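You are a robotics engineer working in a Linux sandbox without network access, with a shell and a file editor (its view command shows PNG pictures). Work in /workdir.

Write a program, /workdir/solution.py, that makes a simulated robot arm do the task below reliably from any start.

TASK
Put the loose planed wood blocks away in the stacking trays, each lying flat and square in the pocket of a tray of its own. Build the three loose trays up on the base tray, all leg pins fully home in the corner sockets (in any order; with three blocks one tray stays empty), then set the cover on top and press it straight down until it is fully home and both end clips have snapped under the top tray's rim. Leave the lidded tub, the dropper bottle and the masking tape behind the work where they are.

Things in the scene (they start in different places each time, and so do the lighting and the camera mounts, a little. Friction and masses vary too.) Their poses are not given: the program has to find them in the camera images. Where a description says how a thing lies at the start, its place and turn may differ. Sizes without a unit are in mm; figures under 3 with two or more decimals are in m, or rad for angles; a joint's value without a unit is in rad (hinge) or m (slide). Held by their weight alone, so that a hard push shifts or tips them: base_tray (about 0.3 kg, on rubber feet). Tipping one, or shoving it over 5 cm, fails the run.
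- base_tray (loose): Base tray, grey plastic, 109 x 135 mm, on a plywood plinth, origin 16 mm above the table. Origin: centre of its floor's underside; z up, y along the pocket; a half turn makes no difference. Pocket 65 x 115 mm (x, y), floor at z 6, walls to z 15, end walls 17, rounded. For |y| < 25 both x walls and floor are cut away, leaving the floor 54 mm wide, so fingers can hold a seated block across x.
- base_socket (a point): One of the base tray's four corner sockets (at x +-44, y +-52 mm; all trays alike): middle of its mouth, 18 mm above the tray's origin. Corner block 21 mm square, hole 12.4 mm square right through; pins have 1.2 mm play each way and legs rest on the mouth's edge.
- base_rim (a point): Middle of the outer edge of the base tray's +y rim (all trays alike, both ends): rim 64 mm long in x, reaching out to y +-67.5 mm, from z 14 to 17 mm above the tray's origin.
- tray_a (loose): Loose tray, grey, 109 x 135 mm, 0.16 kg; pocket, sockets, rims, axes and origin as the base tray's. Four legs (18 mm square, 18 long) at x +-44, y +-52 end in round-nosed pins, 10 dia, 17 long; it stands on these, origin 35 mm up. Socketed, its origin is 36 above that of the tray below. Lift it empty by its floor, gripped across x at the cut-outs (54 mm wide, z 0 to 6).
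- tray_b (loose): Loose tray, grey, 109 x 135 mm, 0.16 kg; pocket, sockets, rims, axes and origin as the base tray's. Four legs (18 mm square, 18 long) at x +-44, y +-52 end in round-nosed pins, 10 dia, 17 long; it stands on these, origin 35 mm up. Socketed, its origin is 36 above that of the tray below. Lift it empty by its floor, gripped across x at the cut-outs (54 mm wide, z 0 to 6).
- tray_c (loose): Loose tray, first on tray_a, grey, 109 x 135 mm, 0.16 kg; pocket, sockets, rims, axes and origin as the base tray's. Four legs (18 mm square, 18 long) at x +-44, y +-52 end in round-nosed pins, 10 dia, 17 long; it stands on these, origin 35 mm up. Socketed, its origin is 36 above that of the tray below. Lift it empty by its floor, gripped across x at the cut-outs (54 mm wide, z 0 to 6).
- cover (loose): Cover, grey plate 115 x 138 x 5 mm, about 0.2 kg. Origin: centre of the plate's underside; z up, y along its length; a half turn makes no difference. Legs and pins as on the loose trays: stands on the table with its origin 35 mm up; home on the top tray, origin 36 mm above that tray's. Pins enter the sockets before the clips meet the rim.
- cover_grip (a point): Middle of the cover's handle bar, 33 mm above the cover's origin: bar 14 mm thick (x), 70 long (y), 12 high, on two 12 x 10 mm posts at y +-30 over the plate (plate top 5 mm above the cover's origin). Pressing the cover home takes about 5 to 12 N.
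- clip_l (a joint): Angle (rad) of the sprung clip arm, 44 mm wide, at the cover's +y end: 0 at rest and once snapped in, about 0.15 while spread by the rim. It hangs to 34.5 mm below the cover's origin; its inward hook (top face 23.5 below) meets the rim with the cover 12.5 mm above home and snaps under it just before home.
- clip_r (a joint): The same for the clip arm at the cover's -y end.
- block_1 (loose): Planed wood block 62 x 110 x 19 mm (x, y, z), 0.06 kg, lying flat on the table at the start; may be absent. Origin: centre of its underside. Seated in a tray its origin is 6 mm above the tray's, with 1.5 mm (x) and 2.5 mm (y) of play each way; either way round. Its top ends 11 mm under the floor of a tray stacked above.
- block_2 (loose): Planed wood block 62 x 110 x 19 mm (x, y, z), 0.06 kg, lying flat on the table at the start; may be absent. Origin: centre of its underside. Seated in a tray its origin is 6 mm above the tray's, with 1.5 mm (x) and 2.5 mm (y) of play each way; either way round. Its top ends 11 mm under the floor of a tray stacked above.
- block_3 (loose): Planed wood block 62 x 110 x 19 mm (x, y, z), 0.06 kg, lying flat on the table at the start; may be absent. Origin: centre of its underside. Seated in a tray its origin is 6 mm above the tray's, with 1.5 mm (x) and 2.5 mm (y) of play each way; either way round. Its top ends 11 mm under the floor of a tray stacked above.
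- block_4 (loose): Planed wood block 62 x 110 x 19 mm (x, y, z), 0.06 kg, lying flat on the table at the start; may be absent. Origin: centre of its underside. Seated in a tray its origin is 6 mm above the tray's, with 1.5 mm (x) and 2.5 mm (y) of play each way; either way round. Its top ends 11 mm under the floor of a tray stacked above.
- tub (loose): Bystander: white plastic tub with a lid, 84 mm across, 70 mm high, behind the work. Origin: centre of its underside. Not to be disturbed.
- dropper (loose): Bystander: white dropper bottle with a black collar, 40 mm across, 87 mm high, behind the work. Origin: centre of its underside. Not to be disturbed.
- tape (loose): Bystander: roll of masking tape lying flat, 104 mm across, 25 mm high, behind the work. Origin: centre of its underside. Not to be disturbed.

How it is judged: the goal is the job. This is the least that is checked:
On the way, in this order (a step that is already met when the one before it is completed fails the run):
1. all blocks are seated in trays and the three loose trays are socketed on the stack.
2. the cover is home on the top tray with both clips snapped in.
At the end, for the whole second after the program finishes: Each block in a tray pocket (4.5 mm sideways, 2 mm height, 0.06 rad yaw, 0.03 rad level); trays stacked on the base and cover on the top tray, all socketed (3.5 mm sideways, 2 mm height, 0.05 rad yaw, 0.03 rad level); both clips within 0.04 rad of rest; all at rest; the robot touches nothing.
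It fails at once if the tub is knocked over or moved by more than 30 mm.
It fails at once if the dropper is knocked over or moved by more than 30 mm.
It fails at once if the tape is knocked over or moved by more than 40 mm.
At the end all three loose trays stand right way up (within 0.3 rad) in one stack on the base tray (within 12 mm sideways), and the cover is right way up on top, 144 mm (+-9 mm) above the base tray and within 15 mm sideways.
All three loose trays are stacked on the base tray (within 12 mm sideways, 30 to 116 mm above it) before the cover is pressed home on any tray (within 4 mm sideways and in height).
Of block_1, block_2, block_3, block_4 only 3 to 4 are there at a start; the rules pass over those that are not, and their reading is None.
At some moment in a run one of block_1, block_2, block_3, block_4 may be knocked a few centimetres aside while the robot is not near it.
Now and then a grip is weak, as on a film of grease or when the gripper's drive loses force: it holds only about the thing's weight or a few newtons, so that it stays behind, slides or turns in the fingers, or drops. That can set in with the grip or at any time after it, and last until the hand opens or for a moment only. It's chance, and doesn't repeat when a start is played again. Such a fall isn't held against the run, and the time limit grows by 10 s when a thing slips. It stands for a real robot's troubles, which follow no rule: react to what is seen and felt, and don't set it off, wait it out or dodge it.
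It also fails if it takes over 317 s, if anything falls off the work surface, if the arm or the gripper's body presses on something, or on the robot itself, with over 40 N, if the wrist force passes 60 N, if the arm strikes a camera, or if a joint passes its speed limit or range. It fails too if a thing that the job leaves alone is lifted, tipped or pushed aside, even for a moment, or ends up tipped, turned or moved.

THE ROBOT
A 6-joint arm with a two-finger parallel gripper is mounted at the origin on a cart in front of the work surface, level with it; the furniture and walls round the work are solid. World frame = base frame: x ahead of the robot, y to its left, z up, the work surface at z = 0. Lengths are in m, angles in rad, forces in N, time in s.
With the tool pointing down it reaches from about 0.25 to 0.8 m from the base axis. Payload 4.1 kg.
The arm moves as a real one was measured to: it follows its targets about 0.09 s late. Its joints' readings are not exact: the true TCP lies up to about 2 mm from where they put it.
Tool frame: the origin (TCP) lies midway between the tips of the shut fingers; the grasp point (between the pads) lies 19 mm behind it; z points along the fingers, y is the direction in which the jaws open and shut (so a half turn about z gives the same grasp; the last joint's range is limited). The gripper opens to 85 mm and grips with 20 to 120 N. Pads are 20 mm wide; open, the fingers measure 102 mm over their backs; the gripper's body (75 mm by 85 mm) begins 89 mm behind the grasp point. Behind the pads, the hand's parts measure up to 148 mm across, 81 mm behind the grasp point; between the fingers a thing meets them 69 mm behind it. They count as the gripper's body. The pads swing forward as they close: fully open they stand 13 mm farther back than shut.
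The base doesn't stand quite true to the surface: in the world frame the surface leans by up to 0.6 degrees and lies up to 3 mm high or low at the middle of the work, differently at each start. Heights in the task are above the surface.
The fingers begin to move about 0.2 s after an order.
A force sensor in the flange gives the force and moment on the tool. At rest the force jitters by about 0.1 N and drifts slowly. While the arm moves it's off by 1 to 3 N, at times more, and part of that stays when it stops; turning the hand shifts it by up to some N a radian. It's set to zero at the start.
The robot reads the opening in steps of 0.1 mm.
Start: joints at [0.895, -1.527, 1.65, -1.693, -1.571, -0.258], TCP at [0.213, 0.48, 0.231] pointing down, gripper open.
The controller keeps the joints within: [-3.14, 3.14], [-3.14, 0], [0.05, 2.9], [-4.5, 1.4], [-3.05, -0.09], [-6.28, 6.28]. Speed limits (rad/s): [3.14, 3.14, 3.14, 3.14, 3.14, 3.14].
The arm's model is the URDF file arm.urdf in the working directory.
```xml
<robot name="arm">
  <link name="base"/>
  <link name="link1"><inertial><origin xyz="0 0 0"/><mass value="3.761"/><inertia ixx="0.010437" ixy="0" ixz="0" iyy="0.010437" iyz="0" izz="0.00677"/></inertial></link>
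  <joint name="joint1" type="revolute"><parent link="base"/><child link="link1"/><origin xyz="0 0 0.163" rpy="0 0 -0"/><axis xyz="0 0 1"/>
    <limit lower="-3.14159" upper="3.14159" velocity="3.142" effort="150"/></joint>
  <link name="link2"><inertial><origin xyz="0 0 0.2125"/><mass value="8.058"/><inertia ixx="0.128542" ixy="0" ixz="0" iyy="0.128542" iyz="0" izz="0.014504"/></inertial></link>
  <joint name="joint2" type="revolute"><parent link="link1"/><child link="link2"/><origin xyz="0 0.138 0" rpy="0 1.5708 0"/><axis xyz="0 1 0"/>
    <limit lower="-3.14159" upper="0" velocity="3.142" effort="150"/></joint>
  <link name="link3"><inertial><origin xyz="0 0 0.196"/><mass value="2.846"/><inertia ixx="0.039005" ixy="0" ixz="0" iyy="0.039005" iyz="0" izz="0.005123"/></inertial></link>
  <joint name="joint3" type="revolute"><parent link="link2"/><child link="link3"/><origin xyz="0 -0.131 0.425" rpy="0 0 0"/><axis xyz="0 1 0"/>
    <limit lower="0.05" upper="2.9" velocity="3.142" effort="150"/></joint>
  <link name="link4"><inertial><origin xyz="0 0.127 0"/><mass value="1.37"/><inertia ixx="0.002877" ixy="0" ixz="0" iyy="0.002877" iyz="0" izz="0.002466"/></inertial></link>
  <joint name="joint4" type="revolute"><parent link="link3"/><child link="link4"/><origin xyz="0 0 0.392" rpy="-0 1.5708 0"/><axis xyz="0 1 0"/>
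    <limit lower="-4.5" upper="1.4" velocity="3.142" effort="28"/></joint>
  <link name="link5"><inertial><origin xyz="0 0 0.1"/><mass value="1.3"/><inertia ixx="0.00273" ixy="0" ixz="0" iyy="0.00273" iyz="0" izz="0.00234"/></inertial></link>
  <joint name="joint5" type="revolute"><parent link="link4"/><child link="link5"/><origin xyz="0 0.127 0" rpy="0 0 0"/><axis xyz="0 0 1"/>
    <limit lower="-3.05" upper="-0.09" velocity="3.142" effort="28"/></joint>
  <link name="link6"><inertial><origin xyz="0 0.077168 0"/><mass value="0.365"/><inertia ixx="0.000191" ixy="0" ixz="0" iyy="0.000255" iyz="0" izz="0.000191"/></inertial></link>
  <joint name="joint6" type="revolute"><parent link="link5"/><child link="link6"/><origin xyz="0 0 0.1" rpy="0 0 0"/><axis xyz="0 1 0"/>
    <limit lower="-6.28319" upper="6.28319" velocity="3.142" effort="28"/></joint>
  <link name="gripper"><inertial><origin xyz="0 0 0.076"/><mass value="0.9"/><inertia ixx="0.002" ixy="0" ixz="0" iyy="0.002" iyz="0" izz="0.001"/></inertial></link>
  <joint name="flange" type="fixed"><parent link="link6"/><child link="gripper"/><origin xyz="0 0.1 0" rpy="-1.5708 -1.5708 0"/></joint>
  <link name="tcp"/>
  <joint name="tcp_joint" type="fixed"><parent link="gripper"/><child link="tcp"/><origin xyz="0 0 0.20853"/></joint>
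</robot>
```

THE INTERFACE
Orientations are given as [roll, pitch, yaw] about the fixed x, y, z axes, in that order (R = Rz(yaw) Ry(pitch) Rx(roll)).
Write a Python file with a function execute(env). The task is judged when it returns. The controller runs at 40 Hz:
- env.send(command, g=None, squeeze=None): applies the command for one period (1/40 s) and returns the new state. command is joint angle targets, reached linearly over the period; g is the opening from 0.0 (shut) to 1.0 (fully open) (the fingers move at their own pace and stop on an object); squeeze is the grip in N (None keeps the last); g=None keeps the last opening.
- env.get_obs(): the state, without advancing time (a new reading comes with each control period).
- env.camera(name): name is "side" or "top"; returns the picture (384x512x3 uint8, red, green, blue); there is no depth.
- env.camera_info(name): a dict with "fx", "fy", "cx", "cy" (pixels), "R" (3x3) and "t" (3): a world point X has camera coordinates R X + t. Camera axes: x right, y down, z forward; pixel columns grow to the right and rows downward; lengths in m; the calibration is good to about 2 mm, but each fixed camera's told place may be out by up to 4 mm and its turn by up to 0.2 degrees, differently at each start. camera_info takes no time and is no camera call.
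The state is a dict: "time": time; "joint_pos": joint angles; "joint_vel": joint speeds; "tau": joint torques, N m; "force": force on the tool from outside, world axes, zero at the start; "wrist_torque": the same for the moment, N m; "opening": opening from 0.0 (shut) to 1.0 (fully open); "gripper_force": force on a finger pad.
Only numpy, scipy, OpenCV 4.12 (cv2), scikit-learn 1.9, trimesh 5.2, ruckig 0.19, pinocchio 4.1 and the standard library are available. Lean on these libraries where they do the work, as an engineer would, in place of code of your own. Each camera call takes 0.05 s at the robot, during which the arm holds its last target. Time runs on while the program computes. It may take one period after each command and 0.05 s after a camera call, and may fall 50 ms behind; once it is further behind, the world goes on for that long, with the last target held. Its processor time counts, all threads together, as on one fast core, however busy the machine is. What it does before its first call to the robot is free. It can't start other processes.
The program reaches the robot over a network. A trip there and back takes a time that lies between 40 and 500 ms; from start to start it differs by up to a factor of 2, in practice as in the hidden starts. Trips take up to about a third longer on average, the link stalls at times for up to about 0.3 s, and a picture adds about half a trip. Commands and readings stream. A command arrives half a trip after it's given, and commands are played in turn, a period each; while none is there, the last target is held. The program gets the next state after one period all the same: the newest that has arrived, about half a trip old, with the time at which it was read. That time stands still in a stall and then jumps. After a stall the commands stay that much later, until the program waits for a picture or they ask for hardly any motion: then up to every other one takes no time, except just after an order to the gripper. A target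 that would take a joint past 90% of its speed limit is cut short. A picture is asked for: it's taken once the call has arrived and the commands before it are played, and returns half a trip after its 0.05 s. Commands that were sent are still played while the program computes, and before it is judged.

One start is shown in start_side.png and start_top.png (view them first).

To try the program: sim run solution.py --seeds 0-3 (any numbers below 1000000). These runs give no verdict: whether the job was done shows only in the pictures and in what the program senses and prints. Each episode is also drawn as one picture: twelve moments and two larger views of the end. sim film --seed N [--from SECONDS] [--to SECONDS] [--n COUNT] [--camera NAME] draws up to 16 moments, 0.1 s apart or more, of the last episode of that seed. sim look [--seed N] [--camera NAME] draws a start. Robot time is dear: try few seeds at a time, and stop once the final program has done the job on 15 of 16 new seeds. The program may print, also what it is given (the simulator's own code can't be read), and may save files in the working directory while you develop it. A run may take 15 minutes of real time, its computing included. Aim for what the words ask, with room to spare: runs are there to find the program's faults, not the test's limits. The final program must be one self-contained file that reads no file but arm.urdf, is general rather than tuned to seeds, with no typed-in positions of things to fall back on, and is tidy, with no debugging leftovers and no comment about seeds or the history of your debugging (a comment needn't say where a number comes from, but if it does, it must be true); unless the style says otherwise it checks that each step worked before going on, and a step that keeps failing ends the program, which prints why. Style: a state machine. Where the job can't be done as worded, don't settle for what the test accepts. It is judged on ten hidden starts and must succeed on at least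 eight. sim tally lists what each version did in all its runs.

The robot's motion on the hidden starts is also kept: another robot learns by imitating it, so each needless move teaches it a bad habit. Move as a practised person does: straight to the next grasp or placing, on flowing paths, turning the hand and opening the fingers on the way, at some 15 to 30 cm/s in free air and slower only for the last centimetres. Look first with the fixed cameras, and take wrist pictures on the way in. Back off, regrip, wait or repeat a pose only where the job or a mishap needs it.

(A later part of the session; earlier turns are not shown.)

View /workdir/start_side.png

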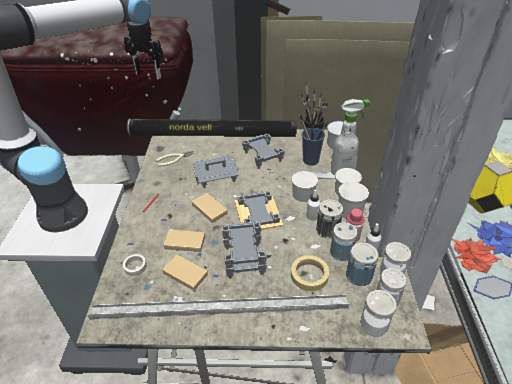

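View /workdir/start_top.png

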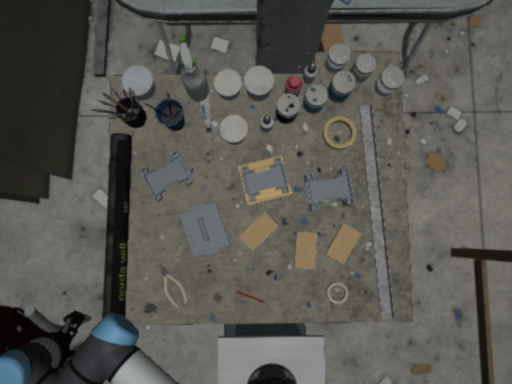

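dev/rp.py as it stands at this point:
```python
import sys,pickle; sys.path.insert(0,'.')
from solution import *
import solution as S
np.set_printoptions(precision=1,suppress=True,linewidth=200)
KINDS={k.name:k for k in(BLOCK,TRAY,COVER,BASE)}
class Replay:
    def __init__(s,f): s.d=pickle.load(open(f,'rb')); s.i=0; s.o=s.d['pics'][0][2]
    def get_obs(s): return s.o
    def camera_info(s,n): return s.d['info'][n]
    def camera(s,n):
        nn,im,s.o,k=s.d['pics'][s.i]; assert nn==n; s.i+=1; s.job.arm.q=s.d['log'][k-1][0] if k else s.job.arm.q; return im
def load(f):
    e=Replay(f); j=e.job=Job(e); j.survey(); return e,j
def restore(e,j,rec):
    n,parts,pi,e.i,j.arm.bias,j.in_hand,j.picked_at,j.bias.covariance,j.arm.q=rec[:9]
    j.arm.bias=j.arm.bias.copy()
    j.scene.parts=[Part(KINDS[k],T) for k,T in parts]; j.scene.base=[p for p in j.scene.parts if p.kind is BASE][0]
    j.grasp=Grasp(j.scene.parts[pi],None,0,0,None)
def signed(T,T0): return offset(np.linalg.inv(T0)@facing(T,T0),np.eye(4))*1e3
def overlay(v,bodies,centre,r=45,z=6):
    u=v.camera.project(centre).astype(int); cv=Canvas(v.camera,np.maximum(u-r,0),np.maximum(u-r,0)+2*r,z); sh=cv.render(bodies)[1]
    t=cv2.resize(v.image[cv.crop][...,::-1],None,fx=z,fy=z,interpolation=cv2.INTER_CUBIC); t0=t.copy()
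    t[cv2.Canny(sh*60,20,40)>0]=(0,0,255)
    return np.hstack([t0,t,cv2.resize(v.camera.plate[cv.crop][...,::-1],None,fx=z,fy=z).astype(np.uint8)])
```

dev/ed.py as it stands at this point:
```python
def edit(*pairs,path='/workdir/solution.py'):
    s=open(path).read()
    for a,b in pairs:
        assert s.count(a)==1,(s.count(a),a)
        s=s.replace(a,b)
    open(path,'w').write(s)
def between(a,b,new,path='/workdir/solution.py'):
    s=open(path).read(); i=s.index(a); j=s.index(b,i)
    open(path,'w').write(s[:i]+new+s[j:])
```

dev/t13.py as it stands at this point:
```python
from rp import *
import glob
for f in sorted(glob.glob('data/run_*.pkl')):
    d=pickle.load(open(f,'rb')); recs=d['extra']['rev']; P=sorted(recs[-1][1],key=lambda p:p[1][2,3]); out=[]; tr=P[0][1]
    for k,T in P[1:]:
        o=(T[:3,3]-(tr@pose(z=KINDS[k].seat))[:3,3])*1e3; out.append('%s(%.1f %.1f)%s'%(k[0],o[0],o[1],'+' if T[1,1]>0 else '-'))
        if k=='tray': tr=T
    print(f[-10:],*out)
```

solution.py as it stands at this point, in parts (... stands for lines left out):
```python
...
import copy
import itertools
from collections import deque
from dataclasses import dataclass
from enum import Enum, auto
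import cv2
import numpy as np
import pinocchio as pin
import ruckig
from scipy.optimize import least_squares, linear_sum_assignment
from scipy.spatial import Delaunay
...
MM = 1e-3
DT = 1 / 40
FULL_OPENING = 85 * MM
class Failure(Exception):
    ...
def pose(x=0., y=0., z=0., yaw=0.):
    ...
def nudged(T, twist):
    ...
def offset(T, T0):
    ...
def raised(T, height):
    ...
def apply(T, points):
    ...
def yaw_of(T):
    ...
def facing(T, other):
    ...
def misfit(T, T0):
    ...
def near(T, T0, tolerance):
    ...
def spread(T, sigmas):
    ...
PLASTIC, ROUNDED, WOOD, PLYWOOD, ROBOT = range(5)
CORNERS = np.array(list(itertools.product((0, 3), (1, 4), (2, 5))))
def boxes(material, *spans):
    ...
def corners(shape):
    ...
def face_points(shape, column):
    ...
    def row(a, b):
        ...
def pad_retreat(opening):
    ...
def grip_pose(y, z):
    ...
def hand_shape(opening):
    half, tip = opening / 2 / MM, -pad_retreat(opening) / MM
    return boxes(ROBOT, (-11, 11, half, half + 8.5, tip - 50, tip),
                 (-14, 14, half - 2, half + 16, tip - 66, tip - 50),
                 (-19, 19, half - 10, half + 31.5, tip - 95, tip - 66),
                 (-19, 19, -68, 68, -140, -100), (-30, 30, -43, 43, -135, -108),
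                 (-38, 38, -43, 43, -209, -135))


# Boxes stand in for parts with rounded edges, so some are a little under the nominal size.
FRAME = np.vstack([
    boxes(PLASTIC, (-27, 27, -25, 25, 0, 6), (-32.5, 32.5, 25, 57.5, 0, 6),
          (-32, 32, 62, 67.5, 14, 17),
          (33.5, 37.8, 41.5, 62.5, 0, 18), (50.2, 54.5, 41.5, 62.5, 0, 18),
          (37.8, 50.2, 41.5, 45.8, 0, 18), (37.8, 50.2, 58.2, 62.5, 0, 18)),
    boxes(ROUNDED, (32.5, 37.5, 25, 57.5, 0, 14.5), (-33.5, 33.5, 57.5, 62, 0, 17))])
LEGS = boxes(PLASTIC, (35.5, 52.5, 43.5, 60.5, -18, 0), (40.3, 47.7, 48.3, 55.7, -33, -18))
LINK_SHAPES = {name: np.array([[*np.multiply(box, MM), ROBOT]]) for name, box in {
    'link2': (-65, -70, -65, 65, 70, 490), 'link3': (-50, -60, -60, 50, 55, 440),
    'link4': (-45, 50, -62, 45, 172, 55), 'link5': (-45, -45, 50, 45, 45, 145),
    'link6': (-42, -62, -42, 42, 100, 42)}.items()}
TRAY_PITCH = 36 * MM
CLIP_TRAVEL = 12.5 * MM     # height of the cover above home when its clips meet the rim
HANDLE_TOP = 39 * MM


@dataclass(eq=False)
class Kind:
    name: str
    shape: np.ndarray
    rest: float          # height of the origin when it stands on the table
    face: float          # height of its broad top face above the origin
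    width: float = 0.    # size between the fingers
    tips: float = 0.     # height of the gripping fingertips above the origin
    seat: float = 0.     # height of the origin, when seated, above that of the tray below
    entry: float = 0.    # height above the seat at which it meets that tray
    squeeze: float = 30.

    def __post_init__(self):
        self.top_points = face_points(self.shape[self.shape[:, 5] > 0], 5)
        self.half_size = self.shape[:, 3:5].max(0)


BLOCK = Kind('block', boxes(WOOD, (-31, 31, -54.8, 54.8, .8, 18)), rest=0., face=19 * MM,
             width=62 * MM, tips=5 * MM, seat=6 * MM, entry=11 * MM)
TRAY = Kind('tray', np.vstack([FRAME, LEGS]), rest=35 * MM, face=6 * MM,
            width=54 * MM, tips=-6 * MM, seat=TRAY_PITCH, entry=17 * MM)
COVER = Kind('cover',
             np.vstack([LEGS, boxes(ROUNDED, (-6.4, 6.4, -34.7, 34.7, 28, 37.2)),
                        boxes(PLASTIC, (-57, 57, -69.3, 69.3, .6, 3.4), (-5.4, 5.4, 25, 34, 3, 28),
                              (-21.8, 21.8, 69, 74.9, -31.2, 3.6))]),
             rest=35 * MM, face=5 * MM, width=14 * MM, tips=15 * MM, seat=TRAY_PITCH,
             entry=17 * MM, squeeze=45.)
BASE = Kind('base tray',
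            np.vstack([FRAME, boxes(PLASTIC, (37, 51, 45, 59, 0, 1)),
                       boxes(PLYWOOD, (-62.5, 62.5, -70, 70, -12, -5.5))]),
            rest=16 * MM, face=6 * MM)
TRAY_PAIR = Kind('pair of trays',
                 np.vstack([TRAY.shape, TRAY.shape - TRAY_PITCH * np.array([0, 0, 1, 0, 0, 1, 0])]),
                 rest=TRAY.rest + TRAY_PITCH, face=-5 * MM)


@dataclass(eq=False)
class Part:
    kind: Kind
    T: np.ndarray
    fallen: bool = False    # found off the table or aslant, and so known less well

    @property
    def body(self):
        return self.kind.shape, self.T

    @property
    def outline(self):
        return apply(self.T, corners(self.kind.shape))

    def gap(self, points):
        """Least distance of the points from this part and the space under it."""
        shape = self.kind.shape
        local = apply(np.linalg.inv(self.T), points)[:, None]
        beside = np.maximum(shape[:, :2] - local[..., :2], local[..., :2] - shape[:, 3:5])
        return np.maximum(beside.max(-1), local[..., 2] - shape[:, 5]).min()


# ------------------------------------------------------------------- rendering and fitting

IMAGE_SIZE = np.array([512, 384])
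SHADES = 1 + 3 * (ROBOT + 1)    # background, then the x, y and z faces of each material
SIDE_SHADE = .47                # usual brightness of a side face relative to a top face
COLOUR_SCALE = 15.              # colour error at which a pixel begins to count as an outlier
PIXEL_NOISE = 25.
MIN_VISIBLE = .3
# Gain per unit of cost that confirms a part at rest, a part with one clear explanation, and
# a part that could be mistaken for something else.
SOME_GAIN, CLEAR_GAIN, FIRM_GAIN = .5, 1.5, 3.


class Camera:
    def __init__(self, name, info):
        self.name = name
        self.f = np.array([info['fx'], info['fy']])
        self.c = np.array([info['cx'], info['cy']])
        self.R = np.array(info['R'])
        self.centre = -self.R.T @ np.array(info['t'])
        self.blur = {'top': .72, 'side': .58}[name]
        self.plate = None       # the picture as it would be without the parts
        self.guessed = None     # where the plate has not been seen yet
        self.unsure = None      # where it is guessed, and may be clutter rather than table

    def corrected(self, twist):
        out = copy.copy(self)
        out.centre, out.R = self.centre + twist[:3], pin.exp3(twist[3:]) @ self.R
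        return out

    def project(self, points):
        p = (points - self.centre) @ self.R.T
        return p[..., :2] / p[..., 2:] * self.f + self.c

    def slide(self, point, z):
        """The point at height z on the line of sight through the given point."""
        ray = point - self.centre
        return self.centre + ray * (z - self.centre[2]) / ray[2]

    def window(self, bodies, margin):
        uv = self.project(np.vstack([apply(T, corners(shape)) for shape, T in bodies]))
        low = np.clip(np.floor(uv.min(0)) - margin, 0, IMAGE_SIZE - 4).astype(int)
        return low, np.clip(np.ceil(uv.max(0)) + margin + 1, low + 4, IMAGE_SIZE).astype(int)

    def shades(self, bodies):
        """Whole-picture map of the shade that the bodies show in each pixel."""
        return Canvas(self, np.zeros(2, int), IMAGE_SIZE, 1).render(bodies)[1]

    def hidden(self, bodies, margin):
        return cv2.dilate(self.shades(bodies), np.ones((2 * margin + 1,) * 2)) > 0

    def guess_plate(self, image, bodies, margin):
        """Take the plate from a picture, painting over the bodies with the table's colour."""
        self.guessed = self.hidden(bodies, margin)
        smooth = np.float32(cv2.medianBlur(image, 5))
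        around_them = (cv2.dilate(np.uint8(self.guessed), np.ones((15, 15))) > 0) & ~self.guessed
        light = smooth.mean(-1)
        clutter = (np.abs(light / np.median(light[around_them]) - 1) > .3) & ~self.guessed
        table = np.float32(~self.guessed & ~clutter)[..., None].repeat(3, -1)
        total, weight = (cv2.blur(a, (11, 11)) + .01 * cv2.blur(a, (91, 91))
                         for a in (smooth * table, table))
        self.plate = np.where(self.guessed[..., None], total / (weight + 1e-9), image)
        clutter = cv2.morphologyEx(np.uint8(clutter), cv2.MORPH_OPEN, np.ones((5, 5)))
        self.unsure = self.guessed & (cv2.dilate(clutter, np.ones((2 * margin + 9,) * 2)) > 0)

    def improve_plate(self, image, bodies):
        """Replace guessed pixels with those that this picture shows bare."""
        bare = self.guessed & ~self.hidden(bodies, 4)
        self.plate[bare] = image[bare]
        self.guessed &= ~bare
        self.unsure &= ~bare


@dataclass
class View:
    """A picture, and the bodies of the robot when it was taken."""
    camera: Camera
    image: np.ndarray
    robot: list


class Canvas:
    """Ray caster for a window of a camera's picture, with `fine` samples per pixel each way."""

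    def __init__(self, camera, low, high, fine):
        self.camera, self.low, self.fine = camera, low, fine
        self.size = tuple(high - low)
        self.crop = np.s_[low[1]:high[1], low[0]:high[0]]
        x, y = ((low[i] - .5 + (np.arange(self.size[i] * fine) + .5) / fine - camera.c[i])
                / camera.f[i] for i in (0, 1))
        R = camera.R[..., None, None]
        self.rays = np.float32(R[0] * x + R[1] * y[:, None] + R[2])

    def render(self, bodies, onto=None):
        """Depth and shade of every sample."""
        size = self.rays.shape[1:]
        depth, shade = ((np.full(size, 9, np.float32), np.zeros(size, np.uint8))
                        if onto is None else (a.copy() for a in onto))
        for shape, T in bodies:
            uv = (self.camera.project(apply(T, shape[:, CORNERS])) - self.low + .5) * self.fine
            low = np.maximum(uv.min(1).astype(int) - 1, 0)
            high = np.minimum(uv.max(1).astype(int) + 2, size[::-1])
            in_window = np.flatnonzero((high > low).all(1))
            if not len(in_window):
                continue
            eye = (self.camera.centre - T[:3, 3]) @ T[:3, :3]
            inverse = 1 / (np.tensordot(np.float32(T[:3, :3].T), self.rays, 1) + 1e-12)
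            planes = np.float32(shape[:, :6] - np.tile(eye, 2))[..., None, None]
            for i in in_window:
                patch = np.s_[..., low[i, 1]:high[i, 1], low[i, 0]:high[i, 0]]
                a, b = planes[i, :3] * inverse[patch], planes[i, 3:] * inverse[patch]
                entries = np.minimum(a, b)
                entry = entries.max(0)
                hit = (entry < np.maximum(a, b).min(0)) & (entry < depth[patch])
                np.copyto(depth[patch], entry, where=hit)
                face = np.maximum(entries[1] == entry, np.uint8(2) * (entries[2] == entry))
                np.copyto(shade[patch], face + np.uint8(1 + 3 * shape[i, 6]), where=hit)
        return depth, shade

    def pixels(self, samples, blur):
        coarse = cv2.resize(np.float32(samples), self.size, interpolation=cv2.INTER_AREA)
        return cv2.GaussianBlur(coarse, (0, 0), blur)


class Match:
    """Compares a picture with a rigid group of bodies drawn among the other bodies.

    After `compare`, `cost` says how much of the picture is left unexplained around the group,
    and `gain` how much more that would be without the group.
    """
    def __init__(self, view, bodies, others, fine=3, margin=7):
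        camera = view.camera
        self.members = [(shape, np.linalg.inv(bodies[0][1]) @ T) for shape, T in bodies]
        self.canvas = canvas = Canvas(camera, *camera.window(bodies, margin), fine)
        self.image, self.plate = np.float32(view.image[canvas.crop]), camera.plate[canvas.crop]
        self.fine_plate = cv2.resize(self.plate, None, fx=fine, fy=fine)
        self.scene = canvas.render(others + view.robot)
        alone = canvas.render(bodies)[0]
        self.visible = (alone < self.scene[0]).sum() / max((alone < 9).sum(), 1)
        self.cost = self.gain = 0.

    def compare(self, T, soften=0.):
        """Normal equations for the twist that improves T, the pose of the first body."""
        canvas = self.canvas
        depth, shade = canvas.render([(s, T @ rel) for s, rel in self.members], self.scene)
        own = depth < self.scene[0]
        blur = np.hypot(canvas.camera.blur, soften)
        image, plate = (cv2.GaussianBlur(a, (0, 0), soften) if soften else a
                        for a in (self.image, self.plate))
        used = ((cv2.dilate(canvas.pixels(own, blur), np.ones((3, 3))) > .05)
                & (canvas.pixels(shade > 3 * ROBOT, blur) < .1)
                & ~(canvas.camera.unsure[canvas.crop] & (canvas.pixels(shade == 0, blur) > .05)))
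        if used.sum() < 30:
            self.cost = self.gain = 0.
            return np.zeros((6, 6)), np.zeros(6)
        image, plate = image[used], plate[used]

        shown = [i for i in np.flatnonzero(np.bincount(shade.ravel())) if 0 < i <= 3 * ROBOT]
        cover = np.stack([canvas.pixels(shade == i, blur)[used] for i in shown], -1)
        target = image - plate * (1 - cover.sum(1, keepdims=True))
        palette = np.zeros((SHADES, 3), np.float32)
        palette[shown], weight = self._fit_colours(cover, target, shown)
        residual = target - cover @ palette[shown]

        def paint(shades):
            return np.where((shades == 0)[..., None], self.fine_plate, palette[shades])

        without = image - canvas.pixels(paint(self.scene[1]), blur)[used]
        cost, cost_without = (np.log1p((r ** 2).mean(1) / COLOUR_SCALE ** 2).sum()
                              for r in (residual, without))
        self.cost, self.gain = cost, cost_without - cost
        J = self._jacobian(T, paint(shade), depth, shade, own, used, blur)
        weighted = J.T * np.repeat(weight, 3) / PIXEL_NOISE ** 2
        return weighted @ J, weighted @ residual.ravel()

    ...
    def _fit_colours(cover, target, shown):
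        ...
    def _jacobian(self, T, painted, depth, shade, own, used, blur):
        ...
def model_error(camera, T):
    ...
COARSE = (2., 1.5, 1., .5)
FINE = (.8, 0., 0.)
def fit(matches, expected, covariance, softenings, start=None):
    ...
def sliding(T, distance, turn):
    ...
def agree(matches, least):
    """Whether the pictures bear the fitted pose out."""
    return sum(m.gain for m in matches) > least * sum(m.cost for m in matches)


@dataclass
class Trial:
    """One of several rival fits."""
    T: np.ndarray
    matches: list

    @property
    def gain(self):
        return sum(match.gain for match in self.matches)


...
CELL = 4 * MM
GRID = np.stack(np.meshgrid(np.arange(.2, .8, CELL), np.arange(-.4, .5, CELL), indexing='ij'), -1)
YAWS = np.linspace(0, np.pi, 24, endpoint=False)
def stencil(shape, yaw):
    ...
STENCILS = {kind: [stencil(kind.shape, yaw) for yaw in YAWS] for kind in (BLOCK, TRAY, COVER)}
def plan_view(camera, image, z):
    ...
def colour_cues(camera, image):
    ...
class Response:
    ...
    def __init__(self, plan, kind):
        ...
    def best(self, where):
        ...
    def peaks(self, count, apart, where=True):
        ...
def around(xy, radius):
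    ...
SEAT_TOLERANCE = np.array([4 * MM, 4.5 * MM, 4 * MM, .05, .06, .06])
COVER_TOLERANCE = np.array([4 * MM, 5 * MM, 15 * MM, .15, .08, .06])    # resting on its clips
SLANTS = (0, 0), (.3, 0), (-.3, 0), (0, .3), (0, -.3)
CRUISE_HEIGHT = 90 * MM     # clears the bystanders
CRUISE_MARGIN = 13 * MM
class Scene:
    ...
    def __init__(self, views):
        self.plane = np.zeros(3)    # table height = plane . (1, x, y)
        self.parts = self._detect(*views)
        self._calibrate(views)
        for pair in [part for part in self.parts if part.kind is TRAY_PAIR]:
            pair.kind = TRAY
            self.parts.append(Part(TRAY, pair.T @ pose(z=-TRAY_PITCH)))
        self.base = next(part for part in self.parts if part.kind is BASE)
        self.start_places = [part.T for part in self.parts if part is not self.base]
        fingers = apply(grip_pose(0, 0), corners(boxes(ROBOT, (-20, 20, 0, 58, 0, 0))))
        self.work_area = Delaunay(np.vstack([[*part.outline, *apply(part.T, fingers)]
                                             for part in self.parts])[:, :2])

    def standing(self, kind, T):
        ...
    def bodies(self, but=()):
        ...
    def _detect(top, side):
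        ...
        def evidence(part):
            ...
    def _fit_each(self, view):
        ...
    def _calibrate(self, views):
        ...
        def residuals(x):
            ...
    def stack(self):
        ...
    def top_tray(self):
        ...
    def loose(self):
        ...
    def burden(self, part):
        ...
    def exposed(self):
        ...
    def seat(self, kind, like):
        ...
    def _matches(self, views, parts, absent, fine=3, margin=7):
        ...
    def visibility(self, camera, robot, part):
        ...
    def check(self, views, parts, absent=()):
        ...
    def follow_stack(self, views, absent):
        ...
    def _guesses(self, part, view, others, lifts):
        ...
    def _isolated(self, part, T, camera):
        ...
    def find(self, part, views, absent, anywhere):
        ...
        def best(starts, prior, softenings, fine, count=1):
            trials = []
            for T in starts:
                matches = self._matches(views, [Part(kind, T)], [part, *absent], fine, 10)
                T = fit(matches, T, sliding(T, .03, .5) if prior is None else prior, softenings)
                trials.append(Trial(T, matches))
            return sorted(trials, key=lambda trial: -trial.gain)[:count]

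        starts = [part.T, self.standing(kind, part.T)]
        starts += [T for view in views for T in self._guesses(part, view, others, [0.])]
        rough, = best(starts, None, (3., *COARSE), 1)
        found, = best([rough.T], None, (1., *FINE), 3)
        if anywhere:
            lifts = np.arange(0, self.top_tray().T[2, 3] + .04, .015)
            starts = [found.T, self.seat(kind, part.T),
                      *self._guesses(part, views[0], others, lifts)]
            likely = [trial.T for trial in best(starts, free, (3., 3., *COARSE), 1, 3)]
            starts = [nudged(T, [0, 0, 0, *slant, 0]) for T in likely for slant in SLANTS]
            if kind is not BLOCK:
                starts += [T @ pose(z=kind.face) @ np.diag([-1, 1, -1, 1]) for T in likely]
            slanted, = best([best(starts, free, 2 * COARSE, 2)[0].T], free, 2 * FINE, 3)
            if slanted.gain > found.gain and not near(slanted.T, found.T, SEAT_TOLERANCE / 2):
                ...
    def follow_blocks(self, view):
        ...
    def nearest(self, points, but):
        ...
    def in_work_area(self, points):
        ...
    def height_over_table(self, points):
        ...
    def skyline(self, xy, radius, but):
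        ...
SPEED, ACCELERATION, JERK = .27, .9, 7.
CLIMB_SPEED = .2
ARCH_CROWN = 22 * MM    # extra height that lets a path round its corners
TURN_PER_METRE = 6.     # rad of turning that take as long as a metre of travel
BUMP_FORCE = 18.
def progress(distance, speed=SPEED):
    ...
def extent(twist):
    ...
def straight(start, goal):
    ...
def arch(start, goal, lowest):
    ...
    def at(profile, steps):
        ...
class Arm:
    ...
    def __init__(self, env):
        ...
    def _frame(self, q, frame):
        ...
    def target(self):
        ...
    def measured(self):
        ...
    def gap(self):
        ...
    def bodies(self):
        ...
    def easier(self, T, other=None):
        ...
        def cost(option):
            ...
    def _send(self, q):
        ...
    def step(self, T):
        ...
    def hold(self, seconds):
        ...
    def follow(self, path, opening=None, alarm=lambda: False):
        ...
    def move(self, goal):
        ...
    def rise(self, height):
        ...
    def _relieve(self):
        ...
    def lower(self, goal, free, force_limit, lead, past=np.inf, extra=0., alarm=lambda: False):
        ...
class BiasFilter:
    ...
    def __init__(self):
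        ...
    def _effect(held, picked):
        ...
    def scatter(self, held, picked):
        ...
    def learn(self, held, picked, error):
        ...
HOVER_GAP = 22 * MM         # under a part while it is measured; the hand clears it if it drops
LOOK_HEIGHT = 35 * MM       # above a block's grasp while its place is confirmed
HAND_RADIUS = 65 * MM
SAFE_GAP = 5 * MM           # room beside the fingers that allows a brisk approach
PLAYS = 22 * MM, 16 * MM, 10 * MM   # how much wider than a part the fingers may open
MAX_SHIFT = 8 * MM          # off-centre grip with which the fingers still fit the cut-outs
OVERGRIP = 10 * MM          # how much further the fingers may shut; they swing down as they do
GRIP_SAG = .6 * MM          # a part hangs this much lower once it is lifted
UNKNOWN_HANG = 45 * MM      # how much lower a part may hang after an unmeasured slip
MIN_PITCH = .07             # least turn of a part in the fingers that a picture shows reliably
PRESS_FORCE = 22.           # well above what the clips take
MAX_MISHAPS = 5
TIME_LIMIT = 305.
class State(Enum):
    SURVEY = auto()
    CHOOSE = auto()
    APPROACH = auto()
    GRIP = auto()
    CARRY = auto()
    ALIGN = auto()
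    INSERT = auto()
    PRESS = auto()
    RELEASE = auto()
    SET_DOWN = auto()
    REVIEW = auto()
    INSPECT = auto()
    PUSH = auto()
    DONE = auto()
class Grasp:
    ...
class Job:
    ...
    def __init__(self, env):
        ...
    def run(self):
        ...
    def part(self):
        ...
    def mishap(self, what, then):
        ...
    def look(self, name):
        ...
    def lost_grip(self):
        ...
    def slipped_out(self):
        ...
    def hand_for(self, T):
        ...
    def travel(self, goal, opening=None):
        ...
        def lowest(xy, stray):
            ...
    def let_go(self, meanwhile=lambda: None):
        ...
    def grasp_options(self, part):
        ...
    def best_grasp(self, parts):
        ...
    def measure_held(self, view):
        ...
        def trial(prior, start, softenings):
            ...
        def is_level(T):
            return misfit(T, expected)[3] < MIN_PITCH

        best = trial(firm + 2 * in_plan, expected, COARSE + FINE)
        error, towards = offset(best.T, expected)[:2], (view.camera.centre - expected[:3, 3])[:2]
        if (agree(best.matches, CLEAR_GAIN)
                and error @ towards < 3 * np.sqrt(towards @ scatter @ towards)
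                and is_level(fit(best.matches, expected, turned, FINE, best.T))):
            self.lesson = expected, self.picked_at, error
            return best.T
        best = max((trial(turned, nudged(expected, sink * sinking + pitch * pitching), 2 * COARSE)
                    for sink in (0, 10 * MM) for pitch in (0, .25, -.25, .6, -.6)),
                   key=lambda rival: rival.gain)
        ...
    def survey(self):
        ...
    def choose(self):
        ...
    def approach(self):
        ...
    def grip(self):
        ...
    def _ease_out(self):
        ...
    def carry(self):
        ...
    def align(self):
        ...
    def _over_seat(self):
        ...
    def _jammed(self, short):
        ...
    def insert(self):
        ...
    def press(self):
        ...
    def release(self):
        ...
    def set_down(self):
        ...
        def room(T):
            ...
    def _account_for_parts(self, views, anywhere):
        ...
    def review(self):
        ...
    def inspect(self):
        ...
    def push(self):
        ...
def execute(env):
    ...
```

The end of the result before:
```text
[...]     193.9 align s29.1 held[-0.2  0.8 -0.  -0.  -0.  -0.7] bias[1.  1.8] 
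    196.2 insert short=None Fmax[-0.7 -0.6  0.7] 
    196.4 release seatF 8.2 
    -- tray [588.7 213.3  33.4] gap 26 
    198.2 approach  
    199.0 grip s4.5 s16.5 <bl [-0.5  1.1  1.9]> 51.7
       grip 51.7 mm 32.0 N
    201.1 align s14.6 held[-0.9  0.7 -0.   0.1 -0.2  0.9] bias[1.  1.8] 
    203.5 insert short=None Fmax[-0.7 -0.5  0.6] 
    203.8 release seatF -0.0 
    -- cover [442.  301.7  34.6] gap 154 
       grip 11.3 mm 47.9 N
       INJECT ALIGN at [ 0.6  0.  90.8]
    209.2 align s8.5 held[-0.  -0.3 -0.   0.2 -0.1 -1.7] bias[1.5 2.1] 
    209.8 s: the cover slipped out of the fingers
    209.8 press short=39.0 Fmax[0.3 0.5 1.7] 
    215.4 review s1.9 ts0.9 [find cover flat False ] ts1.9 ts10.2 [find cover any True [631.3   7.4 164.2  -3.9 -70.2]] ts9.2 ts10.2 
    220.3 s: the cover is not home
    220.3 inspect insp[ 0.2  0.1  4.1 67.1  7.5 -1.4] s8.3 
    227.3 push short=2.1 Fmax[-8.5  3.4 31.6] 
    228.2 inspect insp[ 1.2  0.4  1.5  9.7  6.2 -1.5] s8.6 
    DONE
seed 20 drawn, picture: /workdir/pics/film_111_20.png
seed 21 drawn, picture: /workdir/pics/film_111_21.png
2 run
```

```bash
cd /workdir && J=$(ls -td /tmp/bash_jobs.*/*/ | sed -n 2p); ls data/drop_22*; python - <<'E'
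import pickle,glob
for f in sorted(glob.glob('data/drop_22*'))+sorted(glob.glob('data/drop_21[6-9]*')):
    d=pickle.load(open(f,'rb')); print(f,d.keys(),len(d['log'])); 
    print([(s[0],round(d['log'][min(s[1],len(d['log'])-1)][2]['time'],1)) for s in d['extra']['states'] if s[0] in('review','press','push','set_down','inspect')] if 'extra' in d else '')
E
```

View /workdir/pics/film_111_20.png

```text
data/drop_220023.pkl
data/drop_220023.pkl dict_keys(['log', 'pics', 'extra', 'info']) 6957
[('review', 7.3), ('review', 33.9), ('set_down', 49.6), ('review', 56.0), ('review', 70.5), ('review', 96.6), ('review', 121.5), ('review', 139.2), ('review', 156.6), ('review', 182.2), ('press', 209.4), ('review', 210.0), ('inspect', 219.7), ('push', 220.6), ('inspect', 227.3)]
data/drop_219811.pkl dict_keys(['log', 'pics', 'extra', 'info']) 4164
[('review', 8.5), ('review', 30.3), ('review', 44.0), ('review', 57.6), ('review', 80.9), ('review', 97.5), ('press', 136.8), ('review', 137.3)]
```

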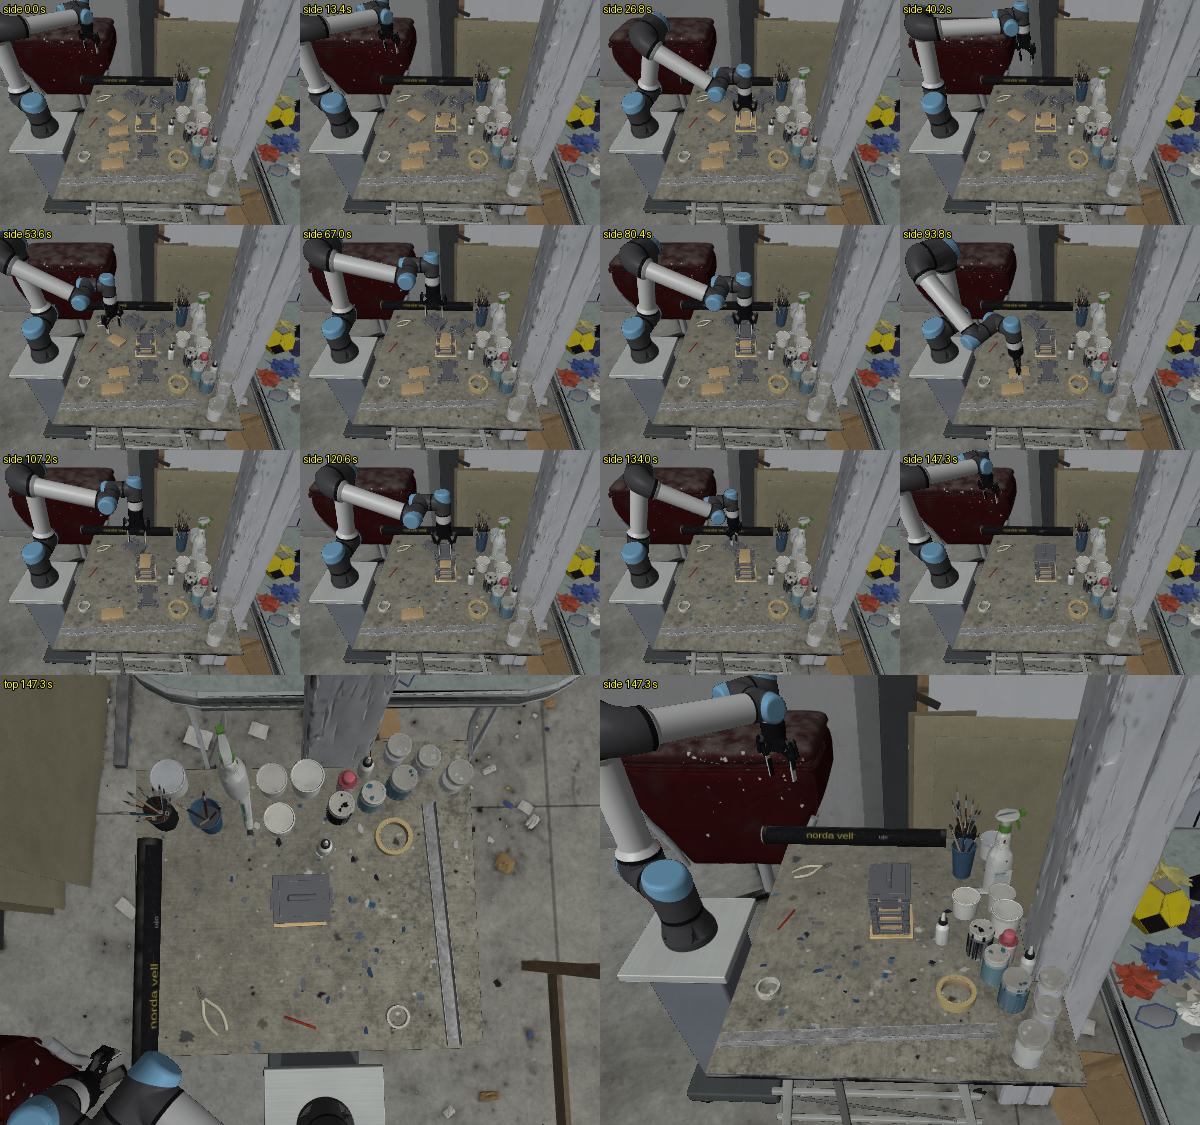

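```bash
cd /workdir && cat dev/t16.py; cat > dev/t22.py <<'E'
import sys; sys.path.insert(0,'dev')
from rp import *
e,j=load('data/drop_219811.pkl')
rec=[r for r in e.d['extra']['rev'] if r[0]=='review'][-1]
restore(e,j,rec)
print(len(e.d['pics']),e.i)
E
OMP_NUM_THREADS=1 python dev/t22.py; cat dev/rec.py
```

```text
from rp import *
e,j=load('data/drop_183843.pkl'); recs=[r for r in e.d['extra']['rev'] if r[0]=='review']
restore(e,j,recs[2]); e.i+=2; V=[j.look(n) for n in j.cameras]
try: print(j._account_for_parts(V,True),j.part.T)
except Failure as f: print(f)
e,j=load('data/drop_183780.pkl'); recs=[r for r in e.d['extra']['rev'] if r[0]=='review']
for r in recs:
    restore(e,j,r); print(j._account_for_parts([j.look(n) for n in j.cameras],False) is None,j._account_for_parts([j.look(n) for n in j.cameras],True),j.choose(),j.part.kind.name,j.grasp.gap)
53 49
import os,pickle,time,numpy as np
class Rec:
    def __init__(s,env): s.env=env; s.log=[]; s.pics=[]; s.extra={}
    def send(s,q,g=None,squeeze=None):
        o=s.env.send(q,g=g,squeeze=squeeze); s.log.append((np.array(q),g,o)); return o
    def get_obs(s): return s.env.get_obs()
    def camera_info(s,n): return s.env.camera_info(n)
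    def camera(s,n):
        im=s.env.camera(n); s.pics.append((n,im,s.env.get_obs(),len(s.log))); return im
    def save(s,tag,quiet=False):
        if not hasattr(s,'p'): s.p='/workdir/data/%s_%d.pkl'%(tag,time.time()*10%1e6); print('file',s.p)
        p=s.p+'.tmp'
        pickle.dump(dict(log=s.log,pics=s.pics,extra=s.extra,info={n:s.env.camera_info(n) for n in('top','side')}),open(p,'wb')); os.replace(p,s.p)
```

```bash
cd /workdir && cat > dev/t22.py <<'E'
from rp import *
def go(f,k):
    e,j=load(f)
    rec=[r for r in e.d['extra']['rev'] if r[0]=='review'][k]
    restore(e,j,rec); e.i+=2; V=[j.look(n) for n in j.cameras]
    O=S.Trial
    L=[]
    def T(t,m):
        r=O(t,m); L.append(r); return r
    S.Trial=T
    try: print(j._account_for_parts(V,True),j.part.T[:3,3]*1e3,j.part.T[:3,2]*1e3)
    except Failure as x: print(x)
    S.Trial=O
    if len(sys.argv)>1:
        for r in L[-22:]: print(r.T[:3,3]*1e3,r.T[:3,2]*1e3,'%.0f %.0f'%(r.gain,sum(m.cost for m in r.matches)))
    return j,V,L
j,V,L=go('data/drop_219811.pkl',-1)
print('seat',j.scene.seat(COVER,j.part.T)[:3,3]*1e3)
cv2.imwrite('/tmp/a.png',np.vstack([overlay(v,[(COVER.shape,L[-1].T)],L[-1].T[:3,3]) for v in V]))
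go('data/drop_183843.pkl',2)
E
OMP_NUM_THREADS=1 python dev/t22.py v
```

View /tmp/a.png

```text
the cover has fallen over and cannot be righted
[599.6  32.8 146.4] [ -59.3 -154.9  986.1] 725 977
[599.1  34.6 165.4] [ 95.9 -59.9 993.6] 2474 868
[598.2  34.  180.5] [  99.1 -268.1  958.3] 3240 839
[587.9  52.4 164.9] [ 12.5 -22.5 999.7] 6259 364
[587.9  52.3 164.7] [  4.5 -29.7 999.5] 6285 359
[587.1  53.5 173.6] [-34.7 122.8 991.8] 4574 305
[588.   52.4 165. ] [ 38.5 -15.  999.1] 6038 360
[587.8  52.4 165. ] [ 13.  -10.3 999.9] 6245 366
[587.9  52.3 164.6] [ 11.3 -28.1 999.5] 6247 364
[588.   52.4 164.6] [ 15.2 -21.3 999.7] 6156 365
[587.   53.5 173.5] [-31.8 121.9 992. ] 4571 304
[588.   52.4 164.7] [ 16.7 -28.2 999.5] 6270 359
[587.9  52.4 164.8] [  2.8 -17.  999.9] 6234 370
[587.9  52.4 164.6] [ 14.2 -23.  999.6] 6273 362
[588.   52.4 164.8] [ 18.3 -28.9 999.4] 6167 360
[587.   53.4 173.8] [-36.1 120.9 992. ] 4571 304
[587.9  52.4 165. ] [ 28.5 -23.5 999.3] 6168 361
[588.   52.4 164.9] [ 19.5 -22.6 999.6] 6140 368
[587.8  52.4 165.8] [   4.2  -67.9 -997.7] 6668 336
[587.8  52.4 166. ] [   3.9  -67.5 -997.7] 6669 336
[587.9  52.4 165.5] [   0.3  -73.  -997.3] 6940 328
[587.9  52.5 164.2] [   0.5  -62.7 -998. ] 6951 405
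seat [584.9  53.5 161. ]
the tray has fallen over and cannot be righted
[601.2 206.2 119.8] [ 72.7 331.5 940.7] 107 824
[601.3 206.  133.7] [-45.1 425.1 904. ] 58 826
[598.6 202.8 154.2] [-81.7 461.8 883.2] -87 1040
[649.  176.8  17.3] [ -2.3 -34.5 999.4] 1328 524
[648.9 176.9  17.1] [ -2.2 -39.  999.2] 1327 525
[649.  176.8  17.7] [ -1.5 -28.3 999.6] 1328 526
[649.  176.8  17.2] [ -0.9 -37.9 999.3] 1319 533
[649.  176.8  17.3] [ -2.9 -33.6 999.4] 1325 527
[648.9 176.8  17.2] [ -1.5 -35.7 999.4] 1327 525
[648.9 176.9  17.1] [ -1.6 -37.6 999.3] 1330 522
[649.  176.8  17.8] [ -2.2 -25.8 999.7] 1325 530
[649.  176.7  17.2] [ -1.5 -37.8 999.3] 1321 530
[649.  176.7  17.3] [ -1.9 -33.8 999.4] 1325 527
[649.  176.7  17.3] [ -0.3 -34.4 999.4] 1325 527
[648.9 176.9  17.1] [ -2.  -38.4 999.3] 1329 524
[649.  176.9  17.8] [ -0.9 -27.7 999.6] 1329 526
[649.  176.8  17.1] [ -1.  -35.8 999.4] 1326 525
[649.  176.8  17.3] [ -2.9 -34.2 999.4] 1324 530
[649.9 176.9  17.3] [ -14.4    3.2 -999.9] 1566 277
[649.8 176.9  17.4] [ -13.8    4.2 -999.9] 1564 279
[649.9 176.9  17.3] [ -13.9    4.4 -999.9] 1571 272
[649.7 177.   17.3] [   -6.4     3.9 -1000. ] 1573 319
```

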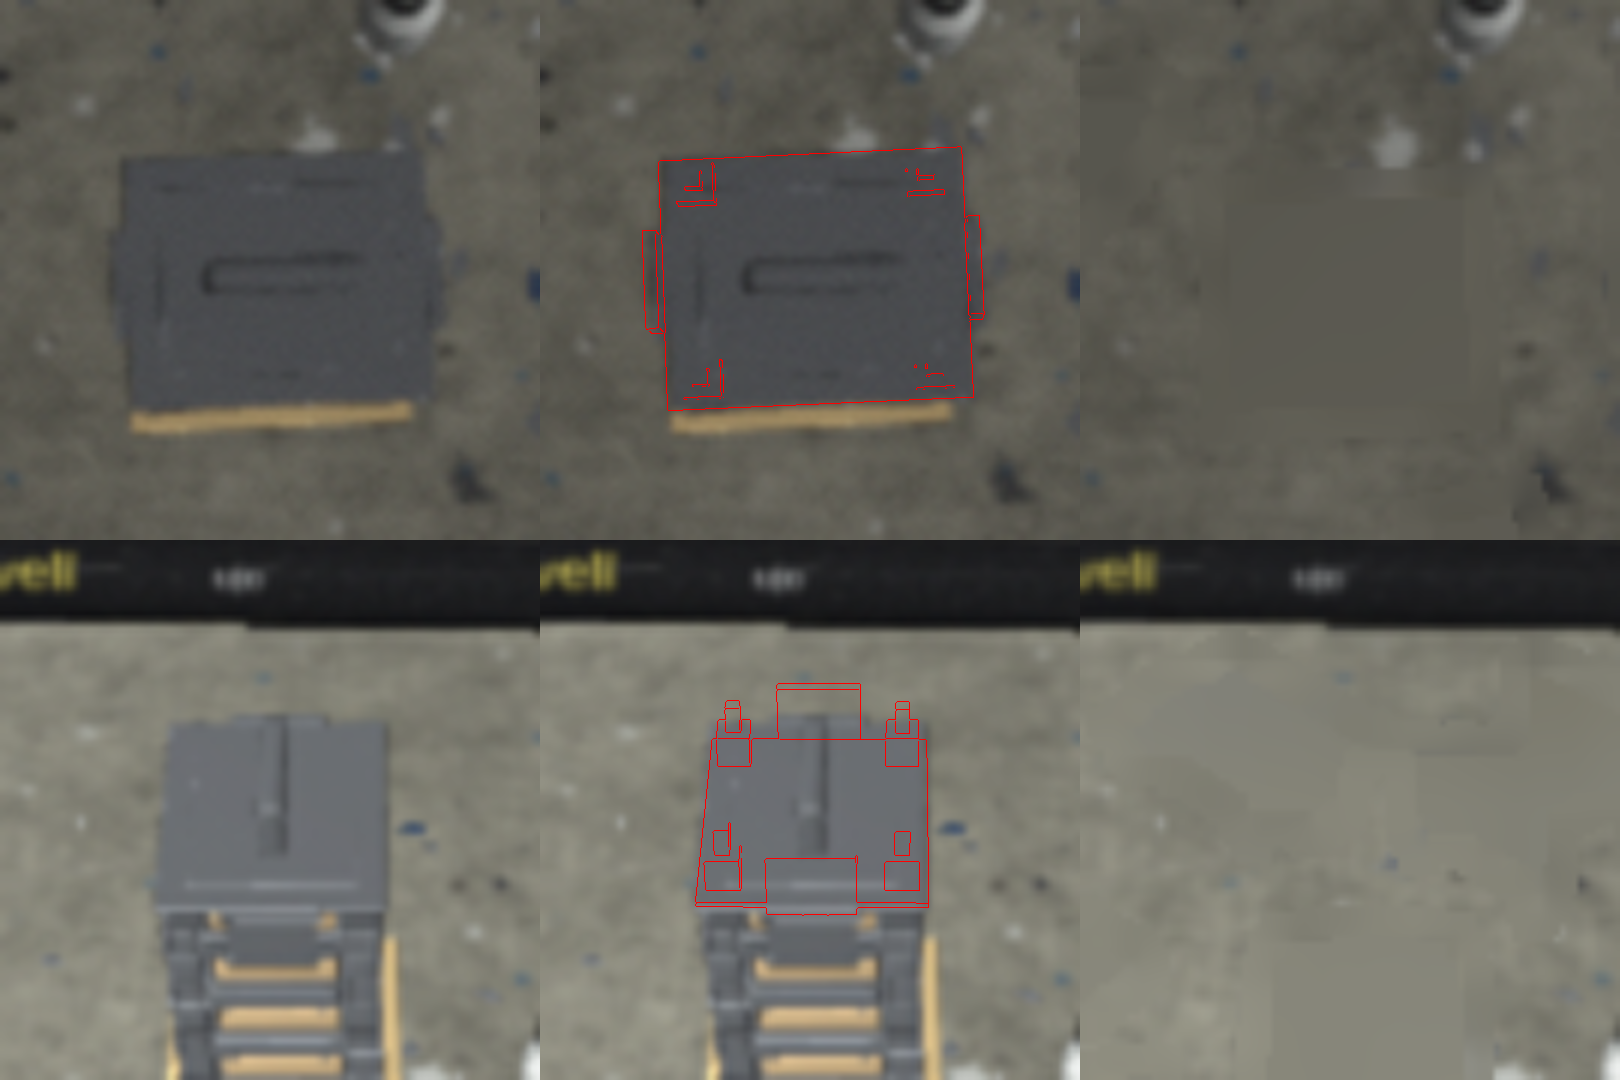

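```bash
cd /workdir && cp solution.py dev/old_sol.py && cat > dev/t23.py <<'E'
import sys,glob
if sys.argv[1]=='old':
    sys.path.insert(0,'dev'); import old_sol; sys.modules['solution']=old_sol
from rp import *
from multiprocessing import Pool
L=[]; oa=S.agree
def ag(ms,l):
    if ms: L.append('%.1f'%(sum(m.gain for m in ms)/(1e-9+sum(m.cost for m in ms))))
    return oa(ms,l)
S.agree=ag
def one(f):
    out=[]
    try: e,j=load(f); revs=e.d['extra']['rev']
    except Exception as x: return []
    for k,rec in enumerate(revs):
        if len(rec)<9: continue
        end=revs[k+1][3] if k+1<len(revs) else len(e.d['pics'])
        names=[p[0] for p in e.d['pics'][rec[3]:end]]
        L.clear()
        try:
            restore(e,j,rec)
            if rec[0]=='review' and names[:2]==['top','side']:
                lost=j._account_for_parts([j.look(n) for n in j.cameras],False); tag='flat'
                if lost:
                    tag='LOST'
                    if names[2:4]==['top','side']:
                        L.clear(); lost=j._account_for_parts([j.look(n) for n in j.cameras],True); tag='LOSTany' if lost else 'any'
                out.append('%s %d review %s %s %s %s stack %d | %s'%(f[-10:-4],k,j.part.kind.name,tag,np.round(j.part.T[:3,3]*1e3),np.round(j.part.T[:2,2]*100),len(j.scene.stack()),' '.join(L[-3:])))
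            elif rec[0]=='align' and names[:1]==['side']:
                v=j.look('side'); T=j.measure_held(v)
                out.append('%s %d align %s %s | %s'%(f[-10:-4],k,j.part.kind.name,None if T is None else np.round(signed(T,j.arm.target@j.in_hand)[:4]/[1,1,1,10])+0,' '.join(L)))
        except Failure as x: out.append('%s %d FAIL %s |'%(f[-10:-4],k,x))
    return out
with Pool(4) as p:
    for r in p.map(one,sorted(glob.glob('data/drop_*.pkl')+glob.glob('data/run_*.pkl')+glob.glob('data/fault_*.pkl')),1): print(*r,sep='\n')
E
python - <<'E'
import sys; sys.path.insert(0,'dev')
from ed import *
edit(
("        self.plate = None       # the picture","        self.palette = np.zeros((SHADES, 3), np.float32)    # usual colour of each shade\n        self.plate = None       # the picture"),
("""    and `gain` how much more that would be without the group.
""","""    and `gain` how much more that would be without the group. `merit` is the gain over the scene
    in its usual colours, which makes rival poses comparable.
"""),
("""        self.cost = self.gain = 0.

    def compare""","""        self.cost = self.gain = self.merit = 0.
        self.palette = camera.palette.copy()

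    def compare"""),
("            self.cost = self.gain = 0.\n","            self.cost = self.gain = self.merit = 0.\n"),
)
between("        palette = np.zeros((SHADES, 3), np.float32)\n        palette[shown]","        weighted = J.T","""        self.palette = canvas.camera.palette.copy()
        self.palette[shown], weight = self._fit_colours(cover, target, shown)
        residual = target - cover @ self.palette[shown]

        def paint(shades, palette):
            return np.where((shades == 0)[..., None], self.fine_plate, palette[shades])

        def cost(errors):
            return np.log1p((errors ** 2).mean(1) / COLOUR_SCALE ** 2).sum()

        self.cost = cost(residual)
        self.gain, self.merit = (
            cost(image - canvas.pixels(paint(self.scene[1], palette), blur)[used]) - self.cost
            for palette in (self.palette, canvas.camera.palette))
        J = self._jacobian(T, paint(shade, self.palette), depth, shade, own, used, blur)
""")
edit(
("""    def gain(self):
        return sum(match.gain for match in self.matches)""","""    def merit(self):
        return sum(match.merit for match in self.matches)"""),
("-trial.gain)","-trial.merit)"),("slanted.gain > found.gain","slanted.merit > found.merit"),("rival.gain","rival.merit"),
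("""        self.base = next(part""","""        for view in views:
            match = Match(view, self.bodies(), [], fine=1)
            match.compare(self.parts[0].T)
            view.camera.palette = match.palette
        self.base = next(part"""),
)
E
export OMP_NUM_THREADS=1; python dev/t22.py v | cut -c1-100; time python dev/t23.py old > /tmp/old.txt; python dev/t23.py new > /tmp/new.txt; wc -l /tmp/old.txt /tmp/new.txt; diff <(cut -d'|' -f1 /tmp/old.txt) <(cut -d'|' -f1 /tmp/new.txt)
```

```text
None [587.9  52.5 164.8] [ -6.6 -21.7 999.7]
  265 /tmp/old.txt
  265 /tmp/new.txt
  530 total
23c23
< 183662 19 FAIL the tray has fallen over and cannot be righted 
---
> 183662 19 review tray LOSTany [674. 215.  36.] [ 1. -1.] stack 5 
26c26
< 183780 0 review block any [565. 120.  33.] [ 1. 14.] stack 1 
---
> 183780 0 review block any [564. 122.  24.] [-2. -2.] stack 2 
36c36
< 183843 0 review block any [ 460. -164.    0.] [0. 0.] stack 1 
---
> 183843 0 review block any [ 460. -164.    0.] [0. 0.] stack 2 
49c49
< 201534 3 align block None 
---
> 201534 3 align block [ 13.   3. -29.   0.] 
76,79c76,79
< 201567 0 align block [ -1.   3. -15.  14.] 
< 201567 1 align block [ -1.   5. -13.  15.] 
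< 201567 2 align block [  0.   7. -11.  16.] 
< 201567 3 align block [ 0. 10. -9. 16.] 
---
> 201567 0 align block [ -1.   3. -15.  15.] 
> 201567 1 align block [  0.   5. -13.  16.] 
> 201567 2 align block [  0.   8. -10.  16.] 
> 201567 3 align block [ 0.  9. -9. 16.] 
81,82c81,82
< 201567 5 align block [ 0. 13. -6. 17.] 
< 207210 0 review block any [638.   4.  25.] [2. 5.] stack 1 
---
> 201567 5 align block [ 0. 14. -6. 18.] 
> 207210 0 review block any [638.   5.  20.] [1. 0.] stack 2 
112c112
< 219811 6 review tray any [589.  53.  52.] [-1.  1.] stack 3 
---
> 219811 6 review tray any [589.  53.  52.] [-0.  1.] stack 3 
114c114
< 219811 8 review block any [588.  51.  60.] [2. 6.] stack 3 
---
> 219811 8 review block any [588.  50.  62.] [-1.  9.] stack 3 
117c117
< 219811 11 review tray any [587.  52.  89.] [-2.  2.] stack 5 
---
> 219811 11 review tray any [587.  52.  89.] [-1.  2.] stack 5 
119c119
< 219811 13 review block any [586.  50. 100.] [1. 8.] stack 5 
---
> 219811 13 review block any [586.  50. 100.] [0. 8.] stack 5 
124,126c124,126
< 219811 18 FAIL the cover has fallen over and cannot be righted 
< 220023 0 review block any [627.   9.  33.] [16.  4.] stack 1 
< 220023 1 align block [-4.  1.  6.  9.] 
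---
> 219811 18 review cover any [588.  52. 165.] [-1. -2.] stack 9 
> 220023 0 review block any [627.  10.  27.] [18. -7.] stack 1 
> 220023 1 align block [-2. -1. -3. -8.] 
139c139
< 220023 14 review block any [629.  10.  64.] [ 3. 12.] stack 3 
---
> 220023 14 review block any [629.  11.  57.] [ 1. -1.] stack 4 
149c149
< 220023 24 review block any [632.   7. 101.] [ 3. 12.] stack 5 
---
> 220023 24 review block any [631.   8.  93.] [ 0. -0.] stack 6 
159c159
< 196647 0 align block [-4.  2.  2. 17.] 
---
> 196647 0 align block [-1.  0. -7.  0.] 
175c175
< 199194 0 align block [-4.  2.  2. 17.] 
---
> 199194 0 align block [-1.  0. -7.  0.] 
Traceback (most recent call last):
  File "/workdir/dev/t22.py", line 17, in <module>
    j,V,L=go('data/drop_219811.pkl',-1)
          ~~^^^^^^^^^^^^^^^^^^^^^^^^^^^
  File "/workdir/dev/t22.py", line 15, in go
    for r in L[-22:]: print(r.T[:3,3]*1e3,r.T[:3,2]*1e3,'%.0f %.0f'%(r.gain,sum(m.cost for m in r.matches)))
                                                                     ^^^^^^
AttributeError: 'Trial' object has no attribute 'gain'

real	1m42.871s
user	6m7.712s
sys	0m2.179s
```

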